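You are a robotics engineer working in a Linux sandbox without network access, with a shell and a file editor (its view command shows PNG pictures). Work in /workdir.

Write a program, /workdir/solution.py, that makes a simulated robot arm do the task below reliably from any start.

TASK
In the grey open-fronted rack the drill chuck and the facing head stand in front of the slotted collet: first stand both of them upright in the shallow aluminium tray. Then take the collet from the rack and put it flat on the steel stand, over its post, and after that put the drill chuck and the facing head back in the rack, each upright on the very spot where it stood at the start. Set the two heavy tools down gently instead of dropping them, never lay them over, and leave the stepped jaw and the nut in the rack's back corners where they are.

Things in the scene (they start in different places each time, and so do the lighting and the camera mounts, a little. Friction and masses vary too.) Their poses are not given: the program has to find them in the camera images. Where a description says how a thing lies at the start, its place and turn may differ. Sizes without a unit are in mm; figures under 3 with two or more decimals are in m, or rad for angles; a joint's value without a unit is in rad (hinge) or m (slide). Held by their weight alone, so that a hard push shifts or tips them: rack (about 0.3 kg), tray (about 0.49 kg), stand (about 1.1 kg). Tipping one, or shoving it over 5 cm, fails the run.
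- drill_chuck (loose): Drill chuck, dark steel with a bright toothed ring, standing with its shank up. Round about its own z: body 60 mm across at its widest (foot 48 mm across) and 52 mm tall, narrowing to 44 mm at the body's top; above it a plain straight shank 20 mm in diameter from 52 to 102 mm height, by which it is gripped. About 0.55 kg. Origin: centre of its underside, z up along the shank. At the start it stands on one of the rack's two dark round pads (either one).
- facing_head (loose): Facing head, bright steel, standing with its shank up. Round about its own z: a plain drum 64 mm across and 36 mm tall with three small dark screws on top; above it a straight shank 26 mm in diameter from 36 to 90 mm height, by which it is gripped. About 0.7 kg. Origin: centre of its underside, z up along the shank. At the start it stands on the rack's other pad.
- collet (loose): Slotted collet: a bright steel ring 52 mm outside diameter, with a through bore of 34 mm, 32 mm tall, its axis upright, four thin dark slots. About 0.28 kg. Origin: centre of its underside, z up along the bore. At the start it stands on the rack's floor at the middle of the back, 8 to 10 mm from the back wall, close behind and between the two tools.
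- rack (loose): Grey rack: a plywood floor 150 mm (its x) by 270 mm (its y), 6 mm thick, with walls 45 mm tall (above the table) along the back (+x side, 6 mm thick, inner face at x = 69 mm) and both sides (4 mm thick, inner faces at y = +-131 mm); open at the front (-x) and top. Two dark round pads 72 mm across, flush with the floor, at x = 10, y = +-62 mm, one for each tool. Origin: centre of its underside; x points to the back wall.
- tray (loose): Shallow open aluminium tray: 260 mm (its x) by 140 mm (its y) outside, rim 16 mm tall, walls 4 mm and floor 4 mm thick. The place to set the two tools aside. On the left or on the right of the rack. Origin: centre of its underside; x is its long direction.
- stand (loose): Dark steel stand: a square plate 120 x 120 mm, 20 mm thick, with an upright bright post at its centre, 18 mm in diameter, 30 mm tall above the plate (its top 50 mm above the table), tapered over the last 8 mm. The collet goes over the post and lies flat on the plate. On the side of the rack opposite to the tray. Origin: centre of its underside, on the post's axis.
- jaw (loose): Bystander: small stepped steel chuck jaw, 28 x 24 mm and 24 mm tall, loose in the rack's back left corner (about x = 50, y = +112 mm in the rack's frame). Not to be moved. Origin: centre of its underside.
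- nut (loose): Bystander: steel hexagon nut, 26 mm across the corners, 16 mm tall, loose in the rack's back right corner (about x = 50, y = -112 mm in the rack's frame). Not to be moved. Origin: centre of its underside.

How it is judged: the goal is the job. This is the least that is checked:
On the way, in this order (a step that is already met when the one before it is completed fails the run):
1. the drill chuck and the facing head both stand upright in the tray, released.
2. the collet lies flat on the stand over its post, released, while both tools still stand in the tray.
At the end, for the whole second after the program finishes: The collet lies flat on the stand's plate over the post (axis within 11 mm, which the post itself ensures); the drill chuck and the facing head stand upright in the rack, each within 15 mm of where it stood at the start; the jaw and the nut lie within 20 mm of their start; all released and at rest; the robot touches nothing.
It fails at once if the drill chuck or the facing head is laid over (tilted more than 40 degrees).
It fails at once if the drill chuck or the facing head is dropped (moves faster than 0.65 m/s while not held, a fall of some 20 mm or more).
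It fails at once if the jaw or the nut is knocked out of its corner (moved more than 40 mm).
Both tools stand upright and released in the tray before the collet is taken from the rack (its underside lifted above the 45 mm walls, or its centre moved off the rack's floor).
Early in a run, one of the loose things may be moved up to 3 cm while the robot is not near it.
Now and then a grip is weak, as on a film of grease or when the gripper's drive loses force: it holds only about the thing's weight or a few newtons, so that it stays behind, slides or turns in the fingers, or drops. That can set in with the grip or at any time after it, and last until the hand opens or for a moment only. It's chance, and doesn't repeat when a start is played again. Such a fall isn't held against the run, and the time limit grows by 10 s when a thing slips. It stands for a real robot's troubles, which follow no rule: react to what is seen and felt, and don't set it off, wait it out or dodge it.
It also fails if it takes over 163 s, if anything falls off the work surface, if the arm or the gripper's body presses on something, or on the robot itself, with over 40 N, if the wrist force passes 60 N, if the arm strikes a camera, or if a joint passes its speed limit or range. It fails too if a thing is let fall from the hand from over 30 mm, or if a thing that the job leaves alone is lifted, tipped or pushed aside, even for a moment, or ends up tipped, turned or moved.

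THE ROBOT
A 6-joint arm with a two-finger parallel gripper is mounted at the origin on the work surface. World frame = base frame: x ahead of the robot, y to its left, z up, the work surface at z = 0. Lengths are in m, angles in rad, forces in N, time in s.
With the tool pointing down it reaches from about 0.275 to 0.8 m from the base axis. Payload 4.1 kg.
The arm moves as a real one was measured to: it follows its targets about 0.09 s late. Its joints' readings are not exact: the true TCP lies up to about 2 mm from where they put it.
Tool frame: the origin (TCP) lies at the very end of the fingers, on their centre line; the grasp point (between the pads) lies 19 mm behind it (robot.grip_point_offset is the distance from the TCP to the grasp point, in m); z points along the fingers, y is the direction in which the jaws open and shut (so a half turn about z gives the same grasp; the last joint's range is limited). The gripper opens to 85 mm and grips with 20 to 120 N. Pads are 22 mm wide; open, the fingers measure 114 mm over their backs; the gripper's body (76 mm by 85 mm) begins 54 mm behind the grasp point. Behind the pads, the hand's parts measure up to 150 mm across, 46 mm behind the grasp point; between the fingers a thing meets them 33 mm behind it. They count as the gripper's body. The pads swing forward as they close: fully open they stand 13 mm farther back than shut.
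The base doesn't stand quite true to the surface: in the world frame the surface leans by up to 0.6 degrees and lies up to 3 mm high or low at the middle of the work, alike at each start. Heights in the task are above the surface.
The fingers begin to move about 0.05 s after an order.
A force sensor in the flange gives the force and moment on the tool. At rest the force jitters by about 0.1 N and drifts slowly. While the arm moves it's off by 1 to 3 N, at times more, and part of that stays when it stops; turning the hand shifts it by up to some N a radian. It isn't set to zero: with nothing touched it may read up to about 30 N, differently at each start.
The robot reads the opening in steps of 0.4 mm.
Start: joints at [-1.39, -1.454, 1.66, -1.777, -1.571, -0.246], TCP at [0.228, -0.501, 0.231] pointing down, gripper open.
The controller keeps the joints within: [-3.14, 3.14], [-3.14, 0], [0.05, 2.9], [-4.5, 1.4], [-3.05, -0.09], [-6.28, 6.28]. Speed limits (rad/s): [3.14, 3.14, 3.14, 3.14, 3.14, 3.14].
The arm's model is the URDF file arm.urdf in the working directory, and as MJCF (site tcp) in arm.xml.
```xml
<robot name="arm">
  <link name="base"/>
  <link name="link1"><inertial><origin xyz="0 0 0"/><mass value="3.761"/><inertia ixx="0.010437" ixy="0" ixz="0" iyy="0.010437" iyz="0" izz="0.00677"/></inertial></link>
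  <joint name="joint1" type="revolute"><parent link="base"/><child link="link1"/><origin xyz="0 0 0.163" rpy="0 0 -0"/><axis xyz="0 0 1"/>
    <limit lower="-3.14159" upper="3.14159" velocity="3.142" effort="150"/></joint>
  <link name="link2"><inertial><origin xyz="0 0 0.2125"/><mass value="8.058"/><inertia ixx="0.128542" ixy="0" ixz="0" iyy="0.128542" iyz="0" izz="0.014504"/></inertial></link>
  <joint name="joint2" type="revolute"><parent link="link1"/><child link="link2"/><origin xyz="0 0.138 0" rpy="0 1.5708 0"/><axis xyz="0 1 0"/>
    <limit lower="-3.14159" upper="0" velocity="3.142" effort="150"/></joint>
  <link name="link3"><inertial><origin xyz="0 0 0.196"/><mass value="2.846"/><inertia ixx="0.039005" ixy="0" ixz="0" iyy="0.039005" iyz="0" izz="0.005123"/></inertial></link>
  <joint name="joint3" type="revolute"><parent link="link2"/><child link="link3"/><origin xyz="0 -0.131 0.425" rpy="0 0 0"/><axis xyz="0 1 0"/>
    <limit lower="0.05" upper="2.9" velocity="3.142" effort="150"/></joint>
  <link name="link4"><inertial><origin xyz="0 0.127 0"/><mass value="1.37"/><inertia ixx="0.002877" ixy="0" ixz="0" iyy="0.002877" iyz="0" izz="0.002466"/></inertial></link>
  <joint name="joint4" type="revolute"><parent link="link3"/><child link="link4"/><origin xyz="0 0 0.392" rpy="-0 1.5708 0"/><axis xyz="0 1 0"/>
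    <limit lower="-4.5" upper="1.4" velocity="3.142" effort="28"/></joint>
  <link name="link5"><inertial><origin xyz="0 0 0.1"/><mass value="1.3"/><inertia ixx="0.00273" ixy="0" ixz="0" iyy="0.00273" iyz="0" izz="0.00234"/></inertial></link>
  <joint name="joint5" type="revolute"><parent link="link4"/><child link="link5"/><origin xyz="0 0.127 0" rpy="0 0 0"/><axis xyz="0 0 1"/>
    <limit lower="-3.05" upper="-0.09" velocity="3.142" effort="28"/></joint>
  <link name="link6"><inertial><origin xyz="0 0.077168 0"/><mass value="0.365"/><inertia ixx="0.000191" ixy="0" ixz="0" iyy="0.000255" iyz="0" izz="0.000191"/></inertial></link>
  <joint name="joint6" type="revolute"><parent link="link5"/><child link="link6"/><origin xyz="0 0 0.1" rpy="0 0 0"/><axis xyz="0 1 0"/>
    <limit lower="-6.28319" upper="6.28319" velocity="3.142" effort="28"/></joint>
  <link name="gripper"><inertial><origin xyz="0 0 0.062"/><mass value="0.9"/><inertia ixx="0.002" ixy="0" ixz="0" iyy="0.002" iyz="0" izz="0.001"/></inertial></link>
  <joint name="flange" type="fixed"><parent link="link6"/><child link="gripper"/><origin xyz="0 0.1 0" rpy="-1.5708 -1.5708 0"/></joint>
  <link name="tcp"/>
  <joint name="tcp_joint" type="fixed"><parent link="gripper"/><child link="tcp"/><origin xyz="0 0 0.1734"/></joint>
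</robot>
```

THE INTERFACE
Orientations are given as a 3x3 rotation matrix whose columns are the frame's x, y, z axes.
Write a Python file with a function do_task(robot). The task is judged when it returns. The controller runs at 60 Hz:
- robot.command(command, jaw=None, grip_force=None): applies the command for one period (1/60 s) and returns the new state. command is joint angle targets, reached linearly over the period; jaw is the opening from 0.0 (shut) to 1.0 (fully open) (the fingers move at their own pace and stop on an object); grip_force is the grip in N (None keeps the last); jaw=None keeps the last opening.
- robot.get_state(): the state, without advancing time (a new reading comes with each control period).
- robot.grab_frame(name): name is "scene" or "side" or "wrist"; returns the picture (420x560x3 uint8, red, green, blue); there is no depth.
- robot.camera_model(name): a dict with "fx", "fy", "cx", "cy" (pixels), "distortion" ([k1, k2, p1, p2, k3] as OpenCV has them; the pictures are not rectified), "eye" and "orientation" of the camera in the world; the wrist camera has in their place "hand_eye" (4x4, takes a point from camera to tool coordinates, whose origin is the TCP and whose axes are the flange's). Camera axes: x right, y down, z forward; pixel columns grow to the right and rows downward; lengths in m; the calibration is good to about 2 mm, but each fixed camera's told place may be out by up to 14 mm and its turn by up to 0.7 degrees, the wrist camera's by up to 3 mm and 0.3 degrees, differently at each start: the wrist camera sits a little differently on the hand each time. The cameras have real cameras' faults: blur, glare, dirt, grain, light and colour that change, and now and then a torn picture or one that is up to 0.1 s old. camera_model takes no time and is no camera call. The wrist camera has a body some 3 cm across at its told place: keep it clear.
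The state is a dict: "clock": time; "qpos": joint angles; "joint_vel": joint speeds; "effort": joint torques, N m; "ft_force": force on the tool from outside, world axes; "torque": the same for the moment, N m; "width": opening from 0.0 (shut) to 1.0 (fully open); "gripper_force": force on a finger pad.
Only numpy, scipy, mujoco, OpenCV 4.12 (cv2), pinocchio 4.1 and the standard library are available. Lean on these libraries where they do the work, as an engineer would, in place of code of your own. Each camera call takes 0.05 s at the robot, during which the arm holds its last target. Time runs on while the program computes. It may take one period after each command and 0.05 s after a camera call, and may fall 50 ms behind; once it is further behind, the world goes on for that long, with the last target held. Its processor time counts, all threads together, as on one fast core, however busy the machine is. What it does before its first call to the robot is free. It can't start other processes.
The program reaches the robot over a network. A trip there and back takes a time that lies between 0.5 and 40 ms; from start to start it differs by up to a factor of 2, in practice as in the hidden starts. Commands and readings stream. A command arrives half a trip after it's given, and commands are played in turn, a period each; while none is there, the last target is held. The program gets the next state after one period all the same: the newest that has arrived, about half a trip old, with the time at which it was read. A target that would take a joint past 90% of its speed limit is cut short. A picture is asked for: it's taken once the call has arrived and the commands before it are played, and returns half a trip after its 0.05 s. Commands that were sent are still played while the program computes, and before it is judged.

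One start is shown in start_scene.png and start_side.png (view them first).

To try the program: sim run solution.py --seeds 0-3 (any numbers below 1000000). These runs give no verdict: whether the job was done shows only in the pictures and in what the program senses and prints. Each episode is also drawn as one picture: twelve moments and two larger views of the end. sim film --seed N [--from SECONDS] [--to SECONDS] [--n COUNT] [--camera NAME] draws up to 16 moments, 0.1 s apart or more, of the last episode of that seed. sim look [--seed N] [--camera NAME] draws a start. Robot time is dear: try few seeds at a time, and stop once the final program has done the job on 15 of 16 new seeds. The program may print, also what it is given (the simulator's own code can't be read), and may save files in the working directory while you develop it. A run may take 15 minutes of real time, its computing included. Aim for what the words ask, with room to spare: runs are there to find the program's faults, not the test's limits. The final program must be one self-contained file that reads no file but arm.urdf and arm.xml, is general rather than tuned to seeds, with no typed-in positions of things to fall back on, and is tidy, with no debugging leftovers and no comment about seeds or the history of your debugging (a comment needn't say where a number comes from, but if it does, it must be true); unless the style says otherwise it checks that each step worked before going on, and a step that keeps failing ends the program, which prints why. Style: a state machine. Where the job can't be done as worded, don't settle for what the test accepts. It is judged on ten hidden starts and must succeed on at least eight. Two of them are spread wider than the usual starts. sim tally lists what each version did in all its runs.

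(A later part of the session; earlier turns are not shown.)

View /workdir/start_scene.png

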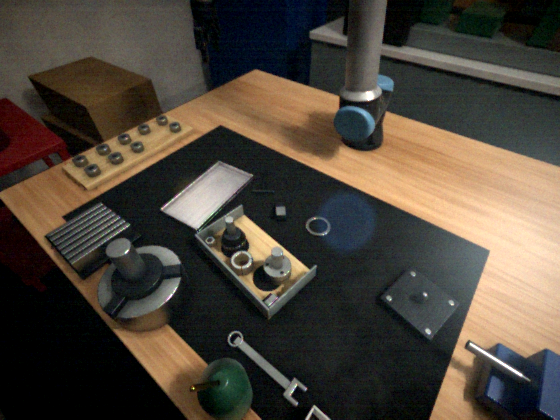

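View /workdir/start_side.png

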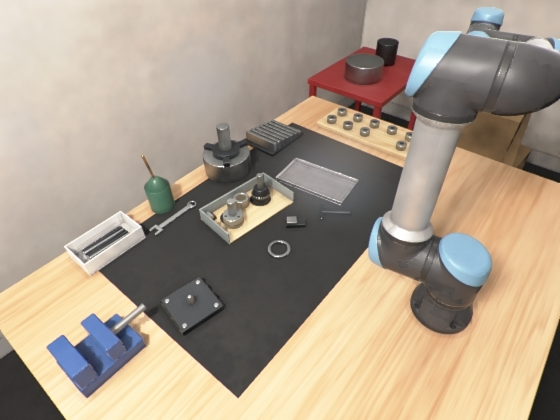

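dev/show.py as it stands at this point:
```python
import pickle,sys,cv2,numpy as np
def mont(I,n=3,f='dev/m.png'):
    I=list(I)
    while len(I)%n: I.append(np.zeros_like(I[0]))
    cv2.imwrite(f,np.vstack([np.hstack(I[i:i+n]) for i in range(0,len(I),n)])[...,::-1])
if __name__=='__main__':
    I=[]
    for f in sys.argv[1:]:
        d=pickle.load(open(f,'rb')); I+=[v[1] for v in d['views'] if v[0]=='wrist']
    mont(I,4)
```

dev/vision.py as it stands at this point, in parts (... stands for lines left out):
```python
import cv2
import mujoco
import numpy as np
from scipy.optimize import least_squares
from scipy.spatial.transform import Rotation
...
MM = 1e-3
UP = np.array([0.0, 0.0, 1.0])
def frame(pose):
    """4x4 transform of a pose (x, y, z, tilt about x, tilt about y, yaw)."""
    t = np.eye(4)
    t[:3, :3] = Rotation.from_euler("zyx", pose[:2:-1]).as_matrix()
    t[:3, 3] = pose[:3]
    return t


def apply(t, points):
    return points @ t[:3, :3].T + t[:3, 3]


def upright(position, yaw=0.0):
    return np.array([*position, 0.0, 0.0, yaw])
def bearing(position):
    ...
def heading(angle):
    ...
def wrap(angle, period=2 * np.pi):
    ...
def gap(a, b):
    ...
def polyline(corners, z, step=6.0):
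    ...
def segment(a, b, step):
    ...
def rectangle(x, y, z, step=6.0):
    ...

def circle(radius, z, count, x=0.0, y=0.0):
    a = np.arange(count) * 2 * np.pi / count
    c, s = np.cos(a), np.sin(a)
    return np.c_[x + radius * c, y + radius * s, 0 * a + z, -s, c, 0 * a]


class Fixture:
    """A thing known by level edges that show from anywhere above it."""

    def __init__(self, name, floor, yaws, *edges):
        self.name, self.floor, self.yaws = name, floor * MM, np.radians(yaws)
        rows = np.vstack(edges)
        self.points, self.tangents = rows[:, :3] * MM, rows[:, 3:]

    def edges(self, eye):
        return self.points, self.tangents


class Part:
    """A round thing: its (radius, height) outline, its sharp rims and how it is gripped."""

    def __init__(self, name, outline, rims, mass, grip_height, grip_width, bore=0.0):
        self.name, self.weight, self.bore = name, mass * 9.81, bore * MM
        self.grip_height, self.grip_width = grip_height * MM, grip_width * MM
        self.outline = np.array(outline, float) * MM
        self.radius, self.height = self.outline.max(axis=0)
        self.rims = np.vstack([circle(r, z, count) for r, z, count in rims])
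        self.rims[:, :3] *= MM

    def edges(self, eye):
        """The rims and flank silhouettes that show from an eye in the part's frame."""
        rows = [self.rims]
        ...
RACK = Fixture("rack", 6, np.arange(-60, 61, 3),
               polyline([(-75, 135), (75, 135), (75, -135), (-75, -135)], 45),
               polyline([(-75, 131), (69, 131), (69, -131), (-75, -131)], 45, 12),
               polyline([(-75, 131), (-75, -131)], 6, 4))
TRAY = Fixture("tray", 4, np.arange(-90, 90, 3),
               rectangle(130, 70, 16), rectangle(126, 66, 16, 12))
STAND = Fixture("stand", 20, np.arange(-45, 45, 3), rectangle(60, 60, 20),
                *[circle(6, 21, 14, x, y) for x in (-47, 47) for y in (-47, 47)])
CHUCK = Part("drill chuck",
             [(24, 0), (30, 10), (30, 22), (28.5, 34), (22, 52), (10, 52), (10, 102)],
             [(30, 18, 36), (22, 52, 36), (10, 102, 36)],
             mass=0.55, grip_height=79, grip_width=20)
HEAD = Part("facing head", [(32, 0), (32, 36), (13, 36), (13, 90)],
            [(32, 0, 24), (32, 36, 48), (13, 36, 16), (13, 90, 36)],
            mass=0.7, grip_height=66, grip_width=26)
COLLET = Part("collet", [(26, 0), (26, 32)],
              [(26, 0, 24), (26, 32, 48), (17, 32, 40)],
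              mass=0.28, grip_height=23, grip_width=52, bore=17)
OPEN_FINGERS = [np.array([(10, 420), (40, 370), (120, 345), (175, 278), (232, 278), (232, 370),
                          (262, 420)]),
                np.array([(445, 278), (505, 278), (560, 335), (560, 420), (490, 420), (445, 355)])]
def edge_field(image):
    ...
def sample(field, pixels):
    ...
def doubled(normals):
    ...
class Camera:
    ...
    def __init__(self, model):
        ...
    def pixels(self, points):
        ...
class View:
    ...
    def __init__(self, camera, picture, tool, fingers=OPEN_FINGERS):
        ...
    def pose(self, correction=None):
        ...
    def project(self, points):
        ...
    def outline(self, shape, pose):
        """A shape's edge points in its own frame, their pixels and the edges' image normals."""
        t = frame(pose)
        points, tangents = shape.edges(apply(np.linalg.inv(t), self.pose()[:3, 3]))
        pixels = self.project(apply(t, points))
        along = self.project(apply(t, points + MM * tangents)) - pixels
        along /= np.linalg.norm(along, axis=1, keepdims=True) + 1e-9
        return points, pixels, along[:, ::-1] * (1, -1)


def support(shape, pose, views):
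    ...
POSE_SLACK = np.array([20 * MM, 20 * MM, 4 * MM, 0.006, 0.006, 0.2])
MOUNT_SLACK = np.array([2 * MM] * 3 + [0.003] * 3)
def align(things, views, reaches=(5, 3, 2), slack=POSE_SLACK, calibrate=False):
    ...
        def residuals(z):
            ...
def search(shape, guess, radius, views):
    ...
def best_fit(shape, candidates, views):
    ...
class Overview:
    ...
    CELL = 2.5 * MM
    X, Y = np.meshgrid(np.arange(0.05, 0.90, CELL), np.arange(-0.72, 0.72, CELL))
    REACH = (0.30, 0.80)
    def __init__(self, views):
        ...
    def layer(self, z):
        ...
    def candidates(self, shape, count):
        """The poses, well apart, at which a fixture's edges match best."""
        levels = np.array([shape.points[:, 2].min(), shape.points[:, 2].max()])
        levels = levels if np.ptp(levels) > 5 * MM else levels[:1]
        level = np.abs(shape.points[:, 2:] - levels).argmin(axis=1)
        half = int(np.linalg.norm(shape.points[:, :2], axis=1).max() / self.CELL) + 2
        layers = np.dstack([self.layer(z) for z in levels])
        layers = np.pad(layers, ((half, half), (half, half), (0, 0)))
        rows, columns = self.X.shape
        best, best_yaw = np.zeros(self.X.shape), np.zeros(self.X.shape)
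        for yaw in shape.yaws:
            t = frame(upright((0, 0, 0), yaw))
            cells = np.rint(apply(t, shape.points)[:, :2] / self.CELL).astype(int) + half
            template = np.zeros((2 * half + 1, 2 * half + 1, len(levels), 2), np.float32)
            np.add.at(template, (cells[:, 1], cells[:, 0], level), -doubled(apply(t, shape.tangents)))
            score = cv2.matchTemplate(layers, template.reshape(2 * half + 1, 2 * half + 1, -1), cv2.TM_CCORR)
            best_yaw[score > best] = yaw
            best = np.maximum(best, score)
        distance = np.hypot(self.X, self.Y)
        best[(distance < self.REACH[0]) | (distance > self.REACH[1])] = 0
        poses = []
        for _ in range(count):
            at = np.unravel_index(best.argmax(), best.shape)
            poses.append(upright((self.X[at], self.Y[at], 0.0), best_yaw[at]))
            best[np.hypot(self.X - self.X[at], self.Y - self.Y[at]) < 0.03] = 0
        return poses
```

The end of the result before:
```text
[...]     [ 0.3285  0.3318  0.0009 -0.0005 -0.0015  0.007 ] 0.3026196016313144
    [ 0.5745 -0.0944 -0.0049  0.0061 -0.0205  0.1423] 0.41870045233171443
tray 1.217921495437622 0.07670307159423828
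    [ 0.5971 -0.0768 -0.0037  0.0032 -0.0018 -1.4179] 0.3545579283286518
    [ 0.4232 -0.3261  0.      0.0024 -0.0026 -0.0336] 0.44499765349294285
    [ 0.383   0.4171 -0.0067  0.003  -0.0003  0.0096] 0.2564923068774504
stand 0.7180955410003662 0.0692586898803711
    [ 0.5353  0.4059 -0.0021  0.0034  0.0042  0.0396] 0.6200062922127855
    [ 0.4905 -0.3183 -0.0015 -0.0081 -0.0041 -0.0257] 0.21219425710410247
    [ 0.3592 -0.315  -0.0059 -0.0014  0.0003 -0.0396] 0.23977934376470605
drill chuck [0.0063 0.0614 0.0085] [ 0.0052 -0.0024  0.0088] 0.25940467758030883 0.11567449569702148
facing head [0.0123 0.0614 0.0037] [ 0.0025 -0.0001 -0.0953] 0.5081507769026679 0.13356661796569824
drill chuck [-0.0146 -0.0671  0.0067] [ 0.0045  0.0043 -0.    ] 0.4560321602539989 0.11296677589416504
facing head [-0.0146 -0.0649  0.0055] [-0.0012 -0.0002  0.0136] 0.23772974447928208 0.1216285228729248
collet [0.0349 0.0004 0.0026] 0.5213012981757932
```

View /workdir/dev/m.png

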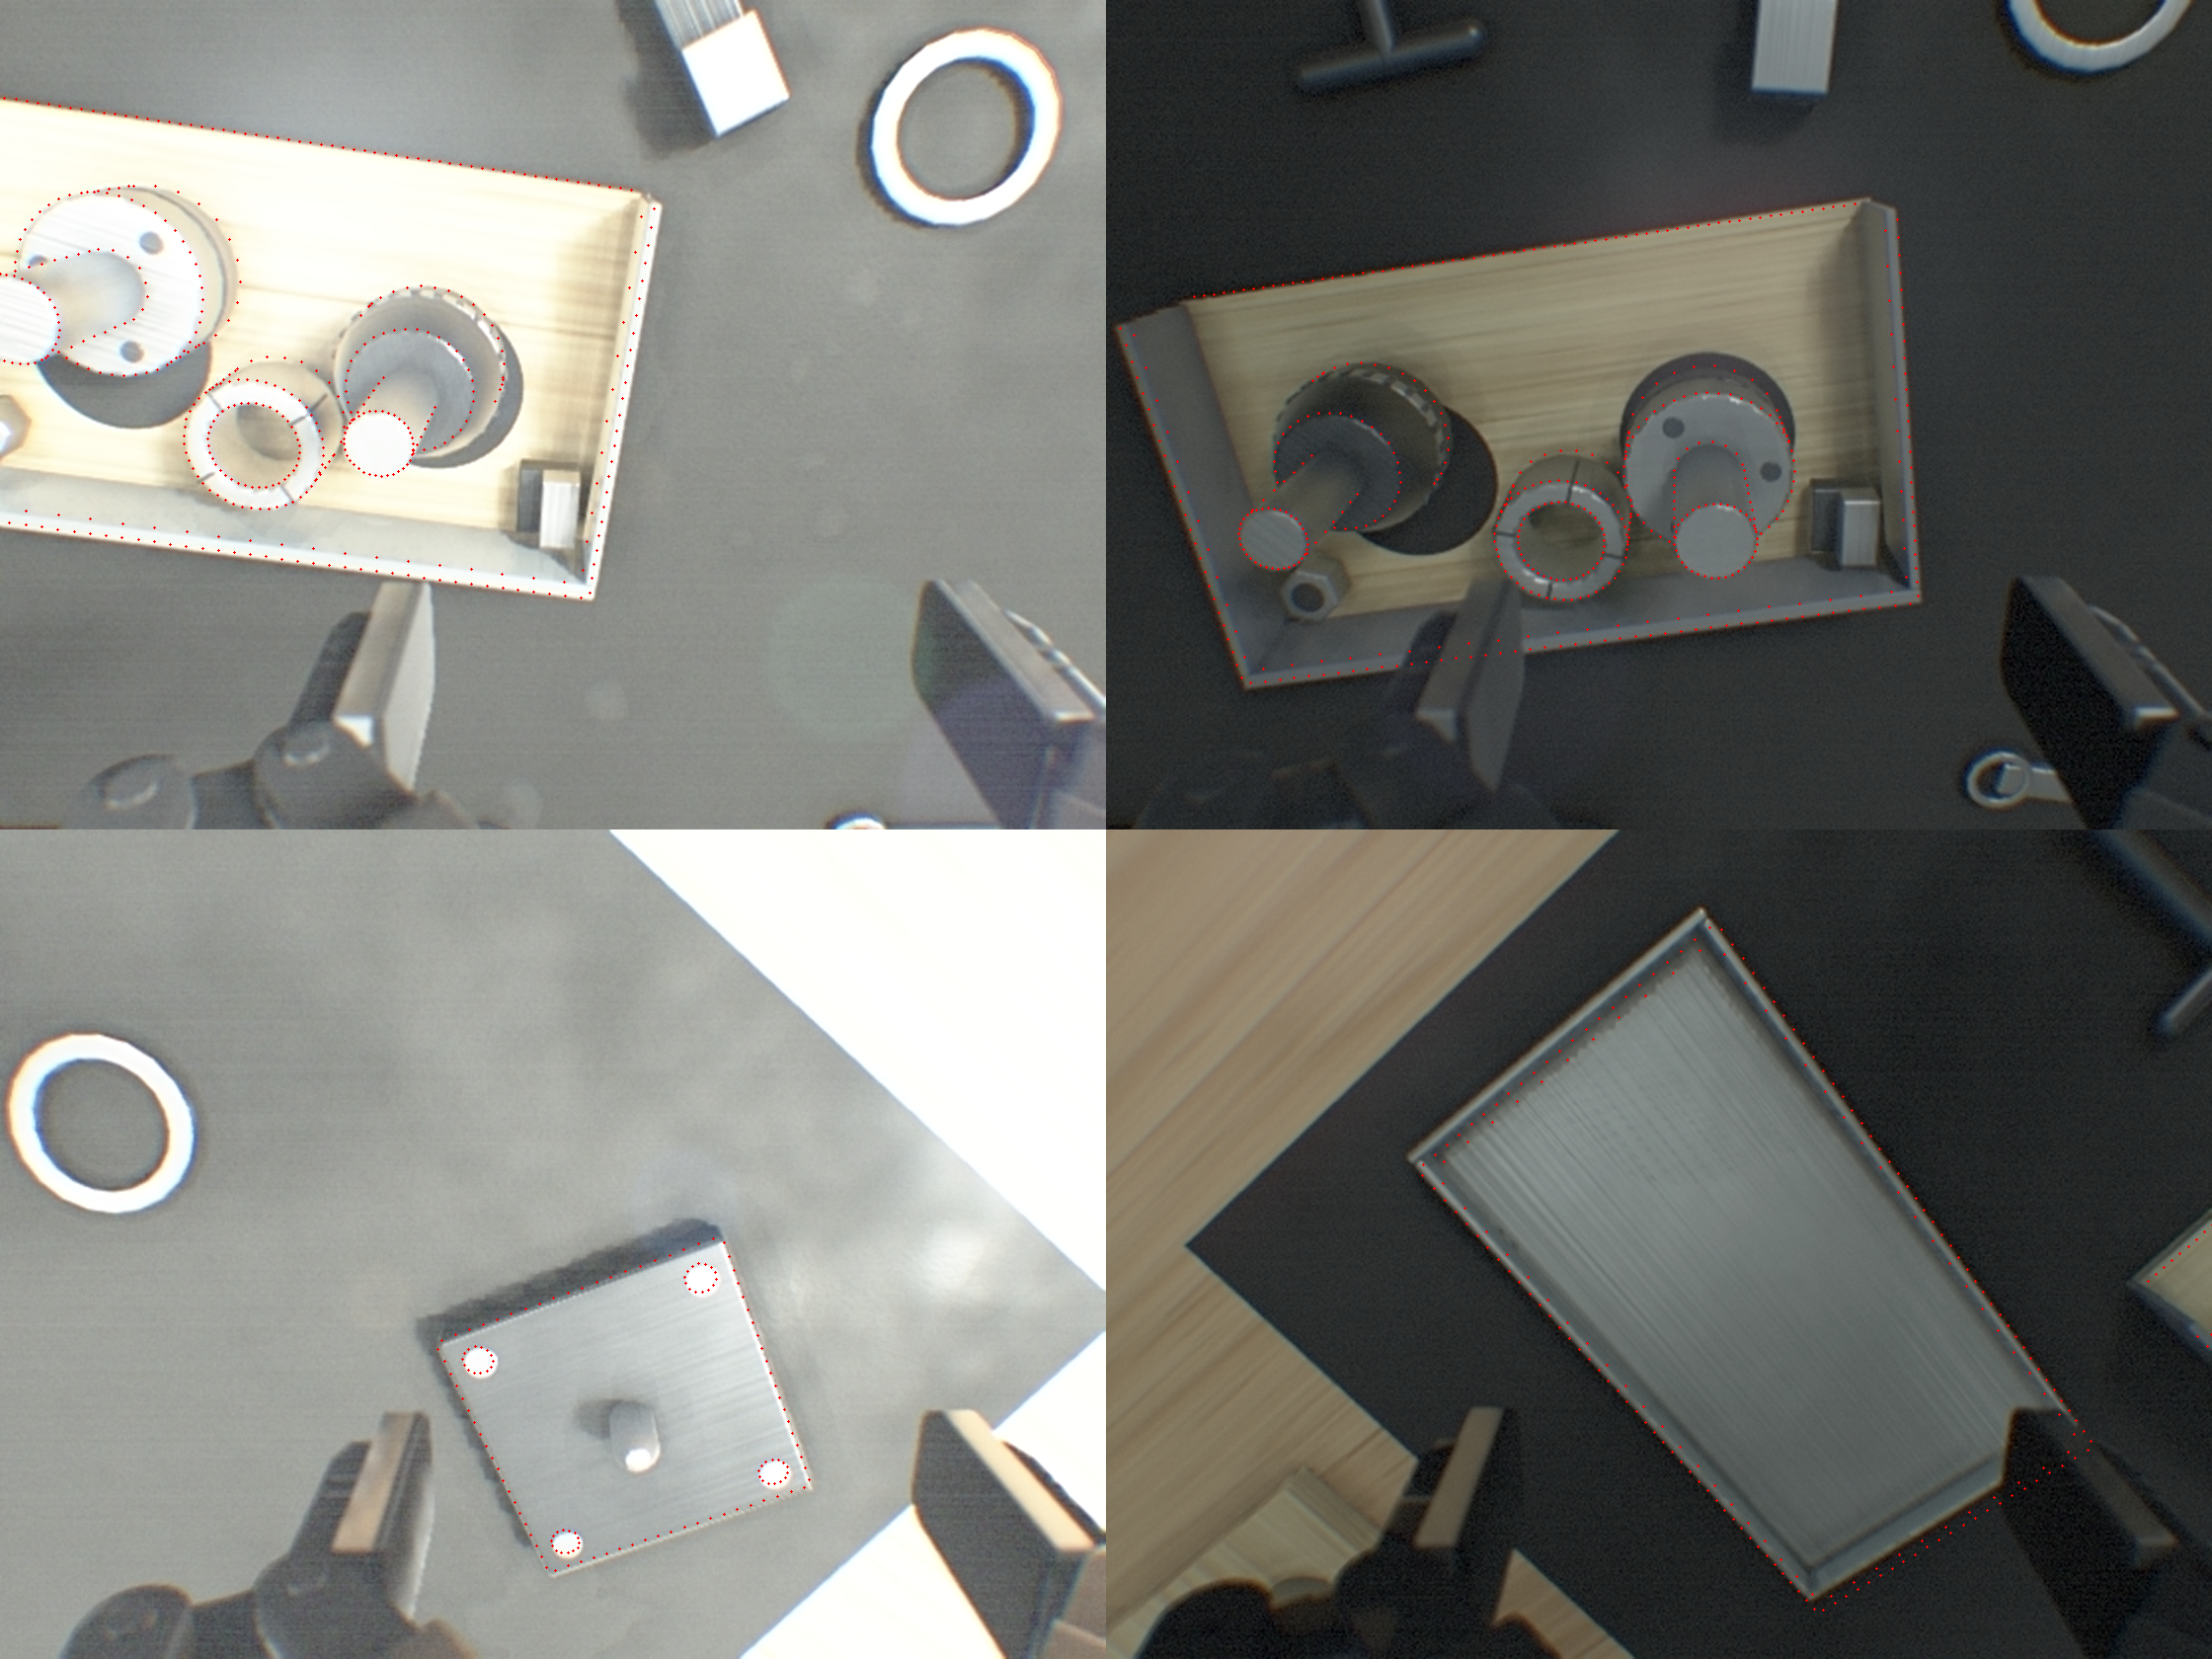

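```bash
cd /workdir; python3 - <<'E'
s=open('dev/vision.py').read()
a=s.index('class Fixture:'); b=s.index('class Part:')
s=s[:a]+'''class Fixture:
    """A thing known by its level edges, which run anticlockwise.

    Top edges show from anywhere above; the feet of outer and inner faces only from their side."""

    def __init__(self, name, floor, yaws, top, outer=(), inner=()):
        self.name, self.floor, self.yaws = name, floor * MM, np.radians(yaws)
        groups = [(rows, side) for group, side in ((top, 0), (outer, 1), (inner, -1))
                  for rows in group]
        rows = np.vstack([rows for rows, _ in groups])
        self.side = np.concatenate([np.full(len(rows), side) for rows, side in groups])
        self.points, self.tangents = rows[:, :3] * MM, rows[:, 3:]
        self.faces = np.cross(self.tangents, UP) * self.side[:, None]

    def edges(self, eye):
        shown = (self.side == 0) | (((eye - self.points) * self.faces).sum(axis=1) > 0.04)
        return self.points[shown], self.tangents[shown]


'''+s[b:]
a=s.index('RACK = '); b=s.index('CHUCK = ')
s=s[:a]+'''RACK_OUTSIDE = [(-75, -135), (75, -135), (75, 135), (-75, 135)]
RACK_INSIDE = [(-75, -131), (69, -131), (69, 131), (-75, 131)]
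RACK = Fixture("rack", 6, np.arange(-60, 61, 3),
               top=[polyline(RACK_OUTSIDE, 45), polyline(RACK_INSIDE, 45, 12),
                    polyline([(-75, 131), (-75, -131)], 6, 4)],
               outer=[polyline(RACK_OUTSIDE, 0, 12)], inner=[polyline(RACK_INSIDE, 6, 12)])
TRAY = Fixture("tray", 4, np.arange(-90, 90, 3),
               top=[rectangle(130, 70, 16), rectangle(126, 66, 16, 12)],
               outer=[rectangle(130, 70, 0, 12)], inner=[rectangle(126, 66, 4, 12)])
STAND = Fixture("stand", 20, np.arange(-45, 45, 3),
                top=[rectangle(60, 60, 20)]
                + [circle(6, 21, 14, x, y) for x in (-47, 47) for y in (-47, 47)])
'''+s[b:]
s=s.replace('''        levels = np.array([shape.points[:, 2].min(), shape.points[:, 2].max()])
''','''        points, tangents = shape.points[shape.side == 0], shape.tangents[shape.side == 0]
        levels = np.array([points[:, 2].min(), points[:, 2].max()])
''').replace('np.abs(shape.points[:, 2:]','np.abs(points[:, 2:]').replace('norm(shape.points[:, :2]','norm(points[:, :2]').replace('apply(t, shape.points)','apply(t, points)').replace('apply(t, shape.tangents)','apply(t, tangents)')
open('dev/vision.py','w').write(s)
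E
cat > dev/arm.py <<'E'


# ---------------------------------------------------------------- arm

RATE = 60
FULL_OPENING = 85 * MM


def tool_down(yaw):
    """Fingers down, the camera on the near side looking out along the yaw."""
    c, s = np.cos(yaw), np.sin(yaw)
    return np.array([[-c, -s, 0.0], [-s, c, 0.0], [0.0, 0.0, -1.0]])


def ease(s):
    return s ** 3 * (10 - 15 * s + 6 * s * s)


class Arm:
    """Moves the downward-pointing hand, and reads its sensors."""

    def __init__(self, robot):
        self.robot = robot
        self.model = mujoco.MjModel.from_xml_path("arm.xml")
        self.data = mujoco.MjData(self.model)
        self.camera = Camera(robot.camera_model("wrist"))
        self.state = robot.get_state()
        self.q = np.array(self.state["qpos"])
        self.forces = deque([self.state["ft_force"]], maxlen=RATE)
        self.jaw, self.grip_force = 1.0, GRIP_FORCE
        tool = self.forward(self.q)
        self.position = tool[:3, 3]
        self.yaw = bearing(-tool[:, 0]) % (2 * np.pi)

    def forward(self, q):
        self.data.qpos[:] = q
        mujoco.mj_kinematics(self.model, self.data)
        t = np.eye(4)
        t[:3, :3], t[:3, 3] = self.data.site_xmat[0].reshape(3, 3), self.data.site_xpos[0]
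        return t

    def inverse(self, position, orientation):
        q, jacobian = self.q.copy(), np.zeros((6, 6))
        for _ in range(20):
            t = self.forward(q)
            error = np.r_[position - t[:3, 3], cv2.Rodrigues(orientation @ t[:3, :3].T)[0].ravel()]
            if np.abs(error).max() < 1e-5:
                return q
            mujoco.mj_comPos(self.model, self.data)
            mujoco.mj_jacSite(self.model, self.data, jacobian[:3], jacobian[3:], 0)
            q += np.linalg.solve(jacobian, error)
        raise Failure(f"cannot reach {np.round(position, 3)}")

    @property
    def width(self):
        return self.state["width"] * FULL_OPENING

    @property
    def tool(self):
        return self.forward(self.state["qpos"])

    def force(self, samples=2):
        return np.mean(list(self.forces)[-samples:], axis=0)

    def tick(self):
        self.state = self.robot.command(self.q, self.jaw, self.grip_force)
        self.forces.append(self.state["ft_force"])

    def wait(self, seconds):
        for _ in range(round(seconds * RATE)):
            self.tick()

    def step(self, position, yaw):
        self.q = self.inverse(position, tool_down(yaw))
        self.position, self.yaw = np.array(position), yaw
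        self.tick()

    def move(self, *waypoints, yaw=None, speed=0.45, accel=1.5, stop=None):
        """Ease along a curve with the waypoints as control points; False if stop() cut it short."""
        controls = np.array([self.position, *waypoints])
        start_yaw = self.yaw
        turn = 0.0 if yaw is None else yaw - self.yaw
        length = np.linalg.norm(np.diff(controls, axis=0), axis=1).sum()
        seconds = max(1.875 * length / speed, np.sqrt(5.8 * length / accel),
                      1.875 * abs(turn) / 2.2, np.sqrt(5.8 * abs(turn) / 8), 0.05)
        s = ease(np.linspace(0, 1, int(seconds * RATE) + 2)[1:])
        for position, share in zip(BPoly(controls[:, None], [0, 1])(s), s):
            self.step(position, start_yaw + share * turn)
            if stop and stop():
                return False
        return True

    def move_z(self, z, **options):
        return self.move([*self.position[:2], z], **options)

    def creep_down(self, z, speed, stop):
        """Descend at a steady speed; False if stop() cut it short."""
        while self.position[2] > z:
            self.step(self.position - UP * speed / RATE, self.yaw)
            if stop():
                return False
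        return True

    def set_opening(self, width):
        self.jaw = min(width / FULL_OPENING, 1.0)

    def wait_for_fingers(self):
        self.wait(0.2)
        for _ in range(20):
            before = self.width
            self.wait(0.1)
            if abs(self.width - before) < 0.5 * MM:
                return

    def look(self, frames=3, fingers=OPEN_FINGERS):
        """A view from rest: the median of some pictures, against grain and torn frames."""
        self.wait(0.3)
        picture = np.median([self.robot.grab_frame("wrist") for _ in range(frames)], axis=0)
        self.tick()
        return View(self.camera, picture, self.tool, fingers)
E
cat > dev/task0.py <<'E'

class Failure(Exception): pass
GRIP_FORCE=80
def do_task(robot):
    np.set_printoptions(precision=4,suppress=True)
    arm=Arm(robot); V=[]; off=robot.grip_point_offset
    for b in (-.75,-.27,.27,.75):
        arm.move(heading(b)*.5+UP*.34,yaw=b); V.append(arm.look())
    o=Overview(V); F={}
    for s in (RACK,TRAY,STAND):
        c=[best_fit(s,[p],V) for p in o.candidates(s,5)]
        c=[x for x in c if all(gap(x[0],f)>.17 for f in F.values())]
        F[s],sc=max(c,key=lambda x:x[1]); print(s.name,F[s],sc)
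    def hover(p,z,yaw):
        arm.set_opening(1); arm.move([p[0],p[1],z],yaw=yaw); return arm.look()
    for s in (STAND,TRAY):
        v=[hover(F[s],.24,bearing(F[s]))]; F[s],sc=search(s,F[s],.04,v); print(s.name,F[s],sc)
    ry=F[RACK][5]
    V=[hover(F[RACK],z,ry+a) for a,z in ((-1.4,.24),(1.4,.24),(0,.21))]
    F[RACK],sc=search(RACK,F[RACK],.04,V); R=frame(F[RACK]); print('rack',F[RACK],sc)
    fit={(s,y):search(s,upright(apply(R,np.array([0,y,.006]))),.045,V) for s in (CHUCK,HEAD) for y in (-.062,.062)}
    y=max((-.062,.062),key=lambda y:fit[CHUCK,y][1]+fit[HEAD,-y][1]); print([f[1] for f in fit.values()])
    P={CHUCK:fit[CHUCK,y][0],HEAD:fit[HEAD,-y][0],COLLET:search(COLLET,upright(apply(R,np.array([.034,0,.006]))),.04,V)[0]}
    r=align([(RACK,F[RACK])]+list(P.items()),V,calibrate=True); F[RACK]=r[0]; P=dict(zip(P,r[1:])); R=frame(F[RACK])
    print('corr',arm.camera.correction,F[RACK]); 
    for s in P: print(s.name,apply(np.linalg.inv(R),P[s][:3]),support(s,P[s],V))
    tools=sorted((CHUCK,HEAD),key=lambda s:gap(P[s],F[TRAY]))
    slots=sorted((apply(frame(F[TRAY]),np.array([x,0,.004])) for x in (-.058,.058)),key=lambda p:-gap(p,F[RACK]))
    home={s:P[s][:3].copy() for s in tools}
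    for s,dst in [(tools[0],slots[0]),(tools[1],slots[1]),(COLLET,F[STAND][:3]+UP*.02),(tools[1],home[tools[1]]),(tools[0],home[tools[0]])]:
        v=hover(P[s],.18,ry); z=P[s][2]; p,sc=search(s,P[s],.035,[v]); print(arm.state['clock'],s.name,'seen',p[:3]-P[s][:3],sc)
        arm.set_opening(s.grip_width+.03); h=s.grip_height-off
        arm.move([p[0],p[1],.13],[p[0],p[1],.13],[p[0],p[1],z+h],speed=.2)
        arm.wait(.2); f0=arm.force(6); mark('close'); arm.set_opening(0); arm.wait_for_fingers(); print('  width',arm.width,arm.force(6)-f0,arm.state['gripper_force'])
        arm.look(1); mark('lift'); arm.move_z(z+h+.008,speed=.05,accel=.3); arm.look(1); print('  weight',arm.force(6)-f0)
        arm.move_z(.058+h,speed=.15,accel=.6); mark('carry')
        arm.move([dst[0],dst[1],.058+h],speed=.25,accel=.6); arm.look(1); f1=arm.force(6); print('  weight',f1-f0,arm.width)
        if arm.width<.01: print('LOST'); arm.move_z(.2); hover(arm.position,.25,ry); return
        mark('lower'); ok=arm.move_z(dst[2]+h+.008,speed=.06,accel=.5,stop=lambda:arm.force()[2]-f1[2]>7)
        ok2=arm.creep_down(dst[2]+h-.008,.01,lambda:arm.force()[2]-f1[2]>s.weight+1); arm.wait(.2); print('  touch',ok,ok2,arm.position[2]-h-dst[2],arm.force(4)-f1)
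        mark('open'); arm.set_opening(s.grip_width+.03); arm.wait_for_fingers(); arm.move_z(.18,speed=.3)
        v=hover(dst,.18,ry); P[s],sc=search(s,upright(dst),.03,[v]); print('  placed',P[s][:3]-dst,sc)
E
cat > dev/shim.py <<'E'


import pickle as _pk, traceback as _tb
_LOG=dict(st=[],views=[],marks=[],fixed=[])
def mark(s): _LOG['marks'].append((_LOG['st'][-1][0] if _LOG['st'] else 0,s))
_task=do_task; _vi=View.__init__
def _init(self,camera,picture,tool,*a,**k):
    _vi(self,camera,picture,tool,*a,**k); l=_LOG['st'][-1]
    _LOG['views'].append((l[0],picture.astype('uint8'),tool,l[13],camera.correction.copy()))
View.__init__=_init
class _R:
    def __init__(s,r): s.r=r
    def __getattr__(s,n): return getattr(s.r,n)
    def command(s,q,*a,**k):
        t=s.r.command(q,*a,**k); _LOG['st'].append(np.r_[t['clock'],t['qpos'],t['ft_force'],t['torque'],t['width'],t['gripper_force'],q]); return t
def do_task(robot):
    np.set_printoptions(precision=4,suppress=True,linewidth=150)
    _LOG['cams']={n:robot.camera_model(n) for n in ('scene','side','wrist')}
    _LOG['fixed'].append([robot.grab_frame(n) for n in ('scene','side')])
    try: _task(_R(robot))
    except Exception: print(_tb.format_exc())
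    _LOG['fixed'].append([robot.grab_frame(n) for n in ('scene','side')])
    n='%05d'%(_LOG['cams']['scene']['eye'][0]*1e7%1e5); print('LOG',n); _pk.dump(_LOG,open('logs/%s.pkl'%n,'wb'))
E
mkdir -p logs; (echo "from collections import deque
from scipy.interpolate import BPoly"; cat dev/vision.py dev/arm.py dev/task0.py dev/shim.py) > dev/run.py; sim run dev/run.py --seeds 2-3
```

```text
seed 2: ran (85.83 s, 4.25 s of it while the program computed)
  peaks (forces smoothed over 0.04 s; joint_speed as a share of its limit): {'wrist_N': 16.92, 'joint_speed': 0.89}
  printed:
    rack [ 0.5866 -0.0956 -0.0003  0.0034 -0.0212 -0.5861] 0.7385685230697147
    tray [ 0.4678 -0.3509 -0.0042  0.0029 -0.0101 -0.1743] 0.6840906679021364
    stand [ 0.4825  0.3322 -0.0051 -0.0036  0.0067 -0.3478] 0.5767121829157776
    stand [ 0.4822  0.332  -0.0084  0.0003  0.0067 -0.3471] 0.6942765808174272
    tray [ 0.4675 -0.351  -0.0027  0.0055 -0.0082 -0.1764] 0.7248884494813587
    rack [ 0.5866 -0.0966  0.0016  0.0011 -0.0208 -0.5875] 0.5934352352784931
    [np.float64(0.21612636049483303), np.float64(0.4682708359253991), np.float64(0.38874372140073693), np.float64(0.27815452827923476)]
    corr [-0.0009 -0.0018 -0.0035  0.0003 -0.0017 -0.0005] [ 0.5837 -0.0967  0.0037  0.0019 -0.0074 -0.589 ]
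    drill chuck [0.002  0.0642 0.0067] 0.5259984543425642
    facing head [ 0.0112 -0.0625  0.0058] 0.46231666243425257
    collet [ 0.0091 -0.0017  0.0006] 0.11661516611311465
    23.7083 facing head seen [ 0.     -0.0003 -0.0006] 0.4064482113811354
      width 0.024128454332552694 [-1.7141 -0.6716  3.3912] 78.48436832427979
      weight [-0.8802 -0.1319 -7.3287]
      weight [-0.1043 -0.0298 -6.1294] 0.024128454332552694
      touch True False 0.003833333333333269 [-1.9954  2.5398 14.2981]
      placed [ 0.0018 -0.0008 -0.002 ] 0.3810558128664321
    35.3667 drill chuck seen [-0.0004  0.0007  0.0014] 0.5505505007187302
      width 0.018290925058548013 [-0.1032  0.609   2.3312] 78.12509894371033
      weight [ 0.3643 -0.0128 -5.4029]
      weight [ 0.6741  0.8595 -5.7009] 0.018290925058548013
      touch True False 0.00433333333333344 [-2.0477  1.2211 11.6372]
      placed [ 0.0004 -0.001   0.0044] 0.44382033851522684
    47.025 collet seen [-0.0297  0.0179 -0.0004] 0.2044339913512314
      width 0.0498135831381733 [-1.6837  1.0583  9.4047] 79.45047955960035
      weight [ 0.26    0.0378 -3.5072]
      weight [ 0.5613 -1.1891 -3.226 ] 0.0498135831381733
      touch False False 0.008125257698721572 [-3.9106 -5.3965 18.9905]
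      placed [-0.0061  0.0041  0.0068] 0.6846858944325113
    61.4917 drill chuck seen [-0.0005 -0.      0.0011] 0.46094393189425786
      width 0.018290925058548013 [0.2214 0.7015 2.0025] 78.29848408699036
      weight [ 0.1204  0.7951 -5.7892]
      weight [-0.2364  0.0312 -5.5449] 0.018290925058548013
      touch True False -0.0004999999999997593 [-3.8607  0.9358 13.7629]
      placed [-0.0005 -0.      0.0017] 0.4879692423404847
    73.8167 facing head seen [-0.0002  0.      0.0004] 0.3887692829757403
      width 0.024128454332552694 [-1.4958  0.2369  3.462 ] 78.23789119720459
      weight [-0.1551 -0.2513 -7.226 ]
      weight [-0.4289 -0.2161 -6.3892] 0.024128454332552694
      touch True False -0.006333333333333475 [-3.7878  0.6643 14.8352]
      placed [-0.0043  0.0031  0.0041] 0.4287467829074927
    LOG 54529
seed 3: ran (92.55 s, 4.38 s of it while the program computed)
  peaks (forces smoothed over 0.04 s; joint_speed as a share of its limit): {'wrist_N': 28.15, 'joint_speed': 0.78}
  printed:
    rack [ 0.6231 -0.1044  0.0026  0.0062 -0.0076 -0.326 ] 0.6800686046438627
    tray [ 0.405  -0.4077  0.0025  0.0191  0.0075 -0.1285] 0.4762537733260375
    stand [ 0.5278  0.3868 -0.0023 -0.0128  0.0033  0.0248] 0.6169449506623714
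    stand [ 0.5273  0.386  -0.0061 -0.0124  0.0013  0.0207] 0.7897009035640656
    tray [ 0.3827 -0.4074 -0.0004  0.0229  0.0028 -0.1312] 0.6609318727811703
    rack [ 0.6228 -0.104   0.0034 -0.0008 -0.0099 -0.323 ] 0.7660171355163965
    [np.float64(0.5547445766858159), np.float64(0.22116695041883594), np.float64(0.2572736867047914), np.float64(0.4670134992876832)]
    corr [-0.001  -0.0002 -0.0013  0.0007  0.0023  0.0009] [ 0.6225 -0.1039  0.0039  0.0009 -0.0057 -0.3233]
    drill chuck [-0.0004 -0.0682  0.0057] 0.5566730444849934
    facing head [-0.0087  0.0639  0.006 ] 0.5093316563899043
    collet [ 0.035  -0.0015  0.0057] 0.48645172634164585
    24.825 drill chuck seen [-0.0004  0.0004  0.0003] 0.4819927607157801
      width 0.018290925058548013 [-0.8756 -0.6471  3.0889] 77.94111013412476
      weight [-0.7208 -0.4958 -7.3898]
      weight [ 0.4937  0.3124 -5.9716] 0.018290925058548013
      touch True False -0.00033333333333311014 [-2.1494  2.2006 14.3593]
      placed [-0.0004 -0.0003 -0.0009] 0.4723021124330565
    37.9917 facing head seen [ 0.0009 -0.0001 -0.0016] 0.5162647641343119
      width 0.024128454332552694 [-0.7514 -0.3194  2.8189] 78.96976947784424
      weight [-0.5705 -0.002  -7.7201]
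      weight [ 0.1299  0.7881 -7.925 ] 0.024128454332552694
      touch True False 0.0009999999999998955 [-2.2     0.4698 13.4171]
      placed [ 0.0002  0.0001 -0.0013] 0.36661849111440636
    51.2583 collet seen [-0.      0.     -0.0004] 0.44236109756122105
      width 0.049424414519906326 [0.8905 0.9532 4.6399] 83.26091889292002
      weight [ 0.142  -0.1647 -2.9562]
      weight [ 0.8069 -0.4494 -3.2904] 0.049424414519906326
      touch False False 0.009688819464425267 [-5.8368 -2.0043 30.6535]
      placed [ 0.004  -0.      0.0029] 0.6618977204712003
    66.5167 facing head seen [ 0.0009  0.0002 -0.0023] 0.38848535066216444
      width 0.024128454332552694 [-0.0634 -0.1265  3.3848] 78.37393641471863
      weight [ 0.6007 -0.5781 -7.6894]
      weight [-0.5903 -1.3699 -6.9708] 0.024128454332552694
      touch True False -0.0026666666666666956 [-2.9578  1.5586 13.7465]
      placed [-0.0009  0.0002 -0.0022] 0.5110543015224362
    80.4667 drill chuck seen [-0.0005 -0.0003  0.0004] 0.4700744997064094
      width 0.018290925058548013 [-0.3668  0.1423  3.0471] 77.90855884552002
      weight [ 0.054   0.1686 -7.6251]
      weight [-0.2355 -0.9209 -6.7571] 0.018290925058548013
      touch True False -0.0008333333333331045 [-2.8551  1.1994 11.7951]
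      placed [ 0.0003  0.     -0.0007] 0.48547325086652615
    LOG 72667
seed 2 drawn, picture: /workdir/pics/film_5_2.png
seed 3 drawn, picture: /workdir/pics/film_5_3.png
2 run
```

View /workdir/pics/film_5_2.png

```bash
cd /workdir; cat > dev/v.py <<'E'
import sys; sys.path.insert(0,'dev')
from show import *
d=pickle.load(open('logs/%s.pkl'%sys.argv[1],'rb')); V=d['views']
if len(sys.argv)>2: idx=eval(sys.argv[2])
else: idx=range(len(V))
I=[]
for i in idx:
    if i>=len(V): break
    im=(255*(V[i][1]/255.)**.8).astype('uint8'); cv2.putText(im,'%d t=%.1f'%(i,V[i][0]),(5,25),0,.8,(255,0,0),2); I.append(im)
mont(I,4 if len(I)<=16 else 5)
E
python3 dev/v.py 54529 'range(6,26)'
```

View /workdir/dev/m.png

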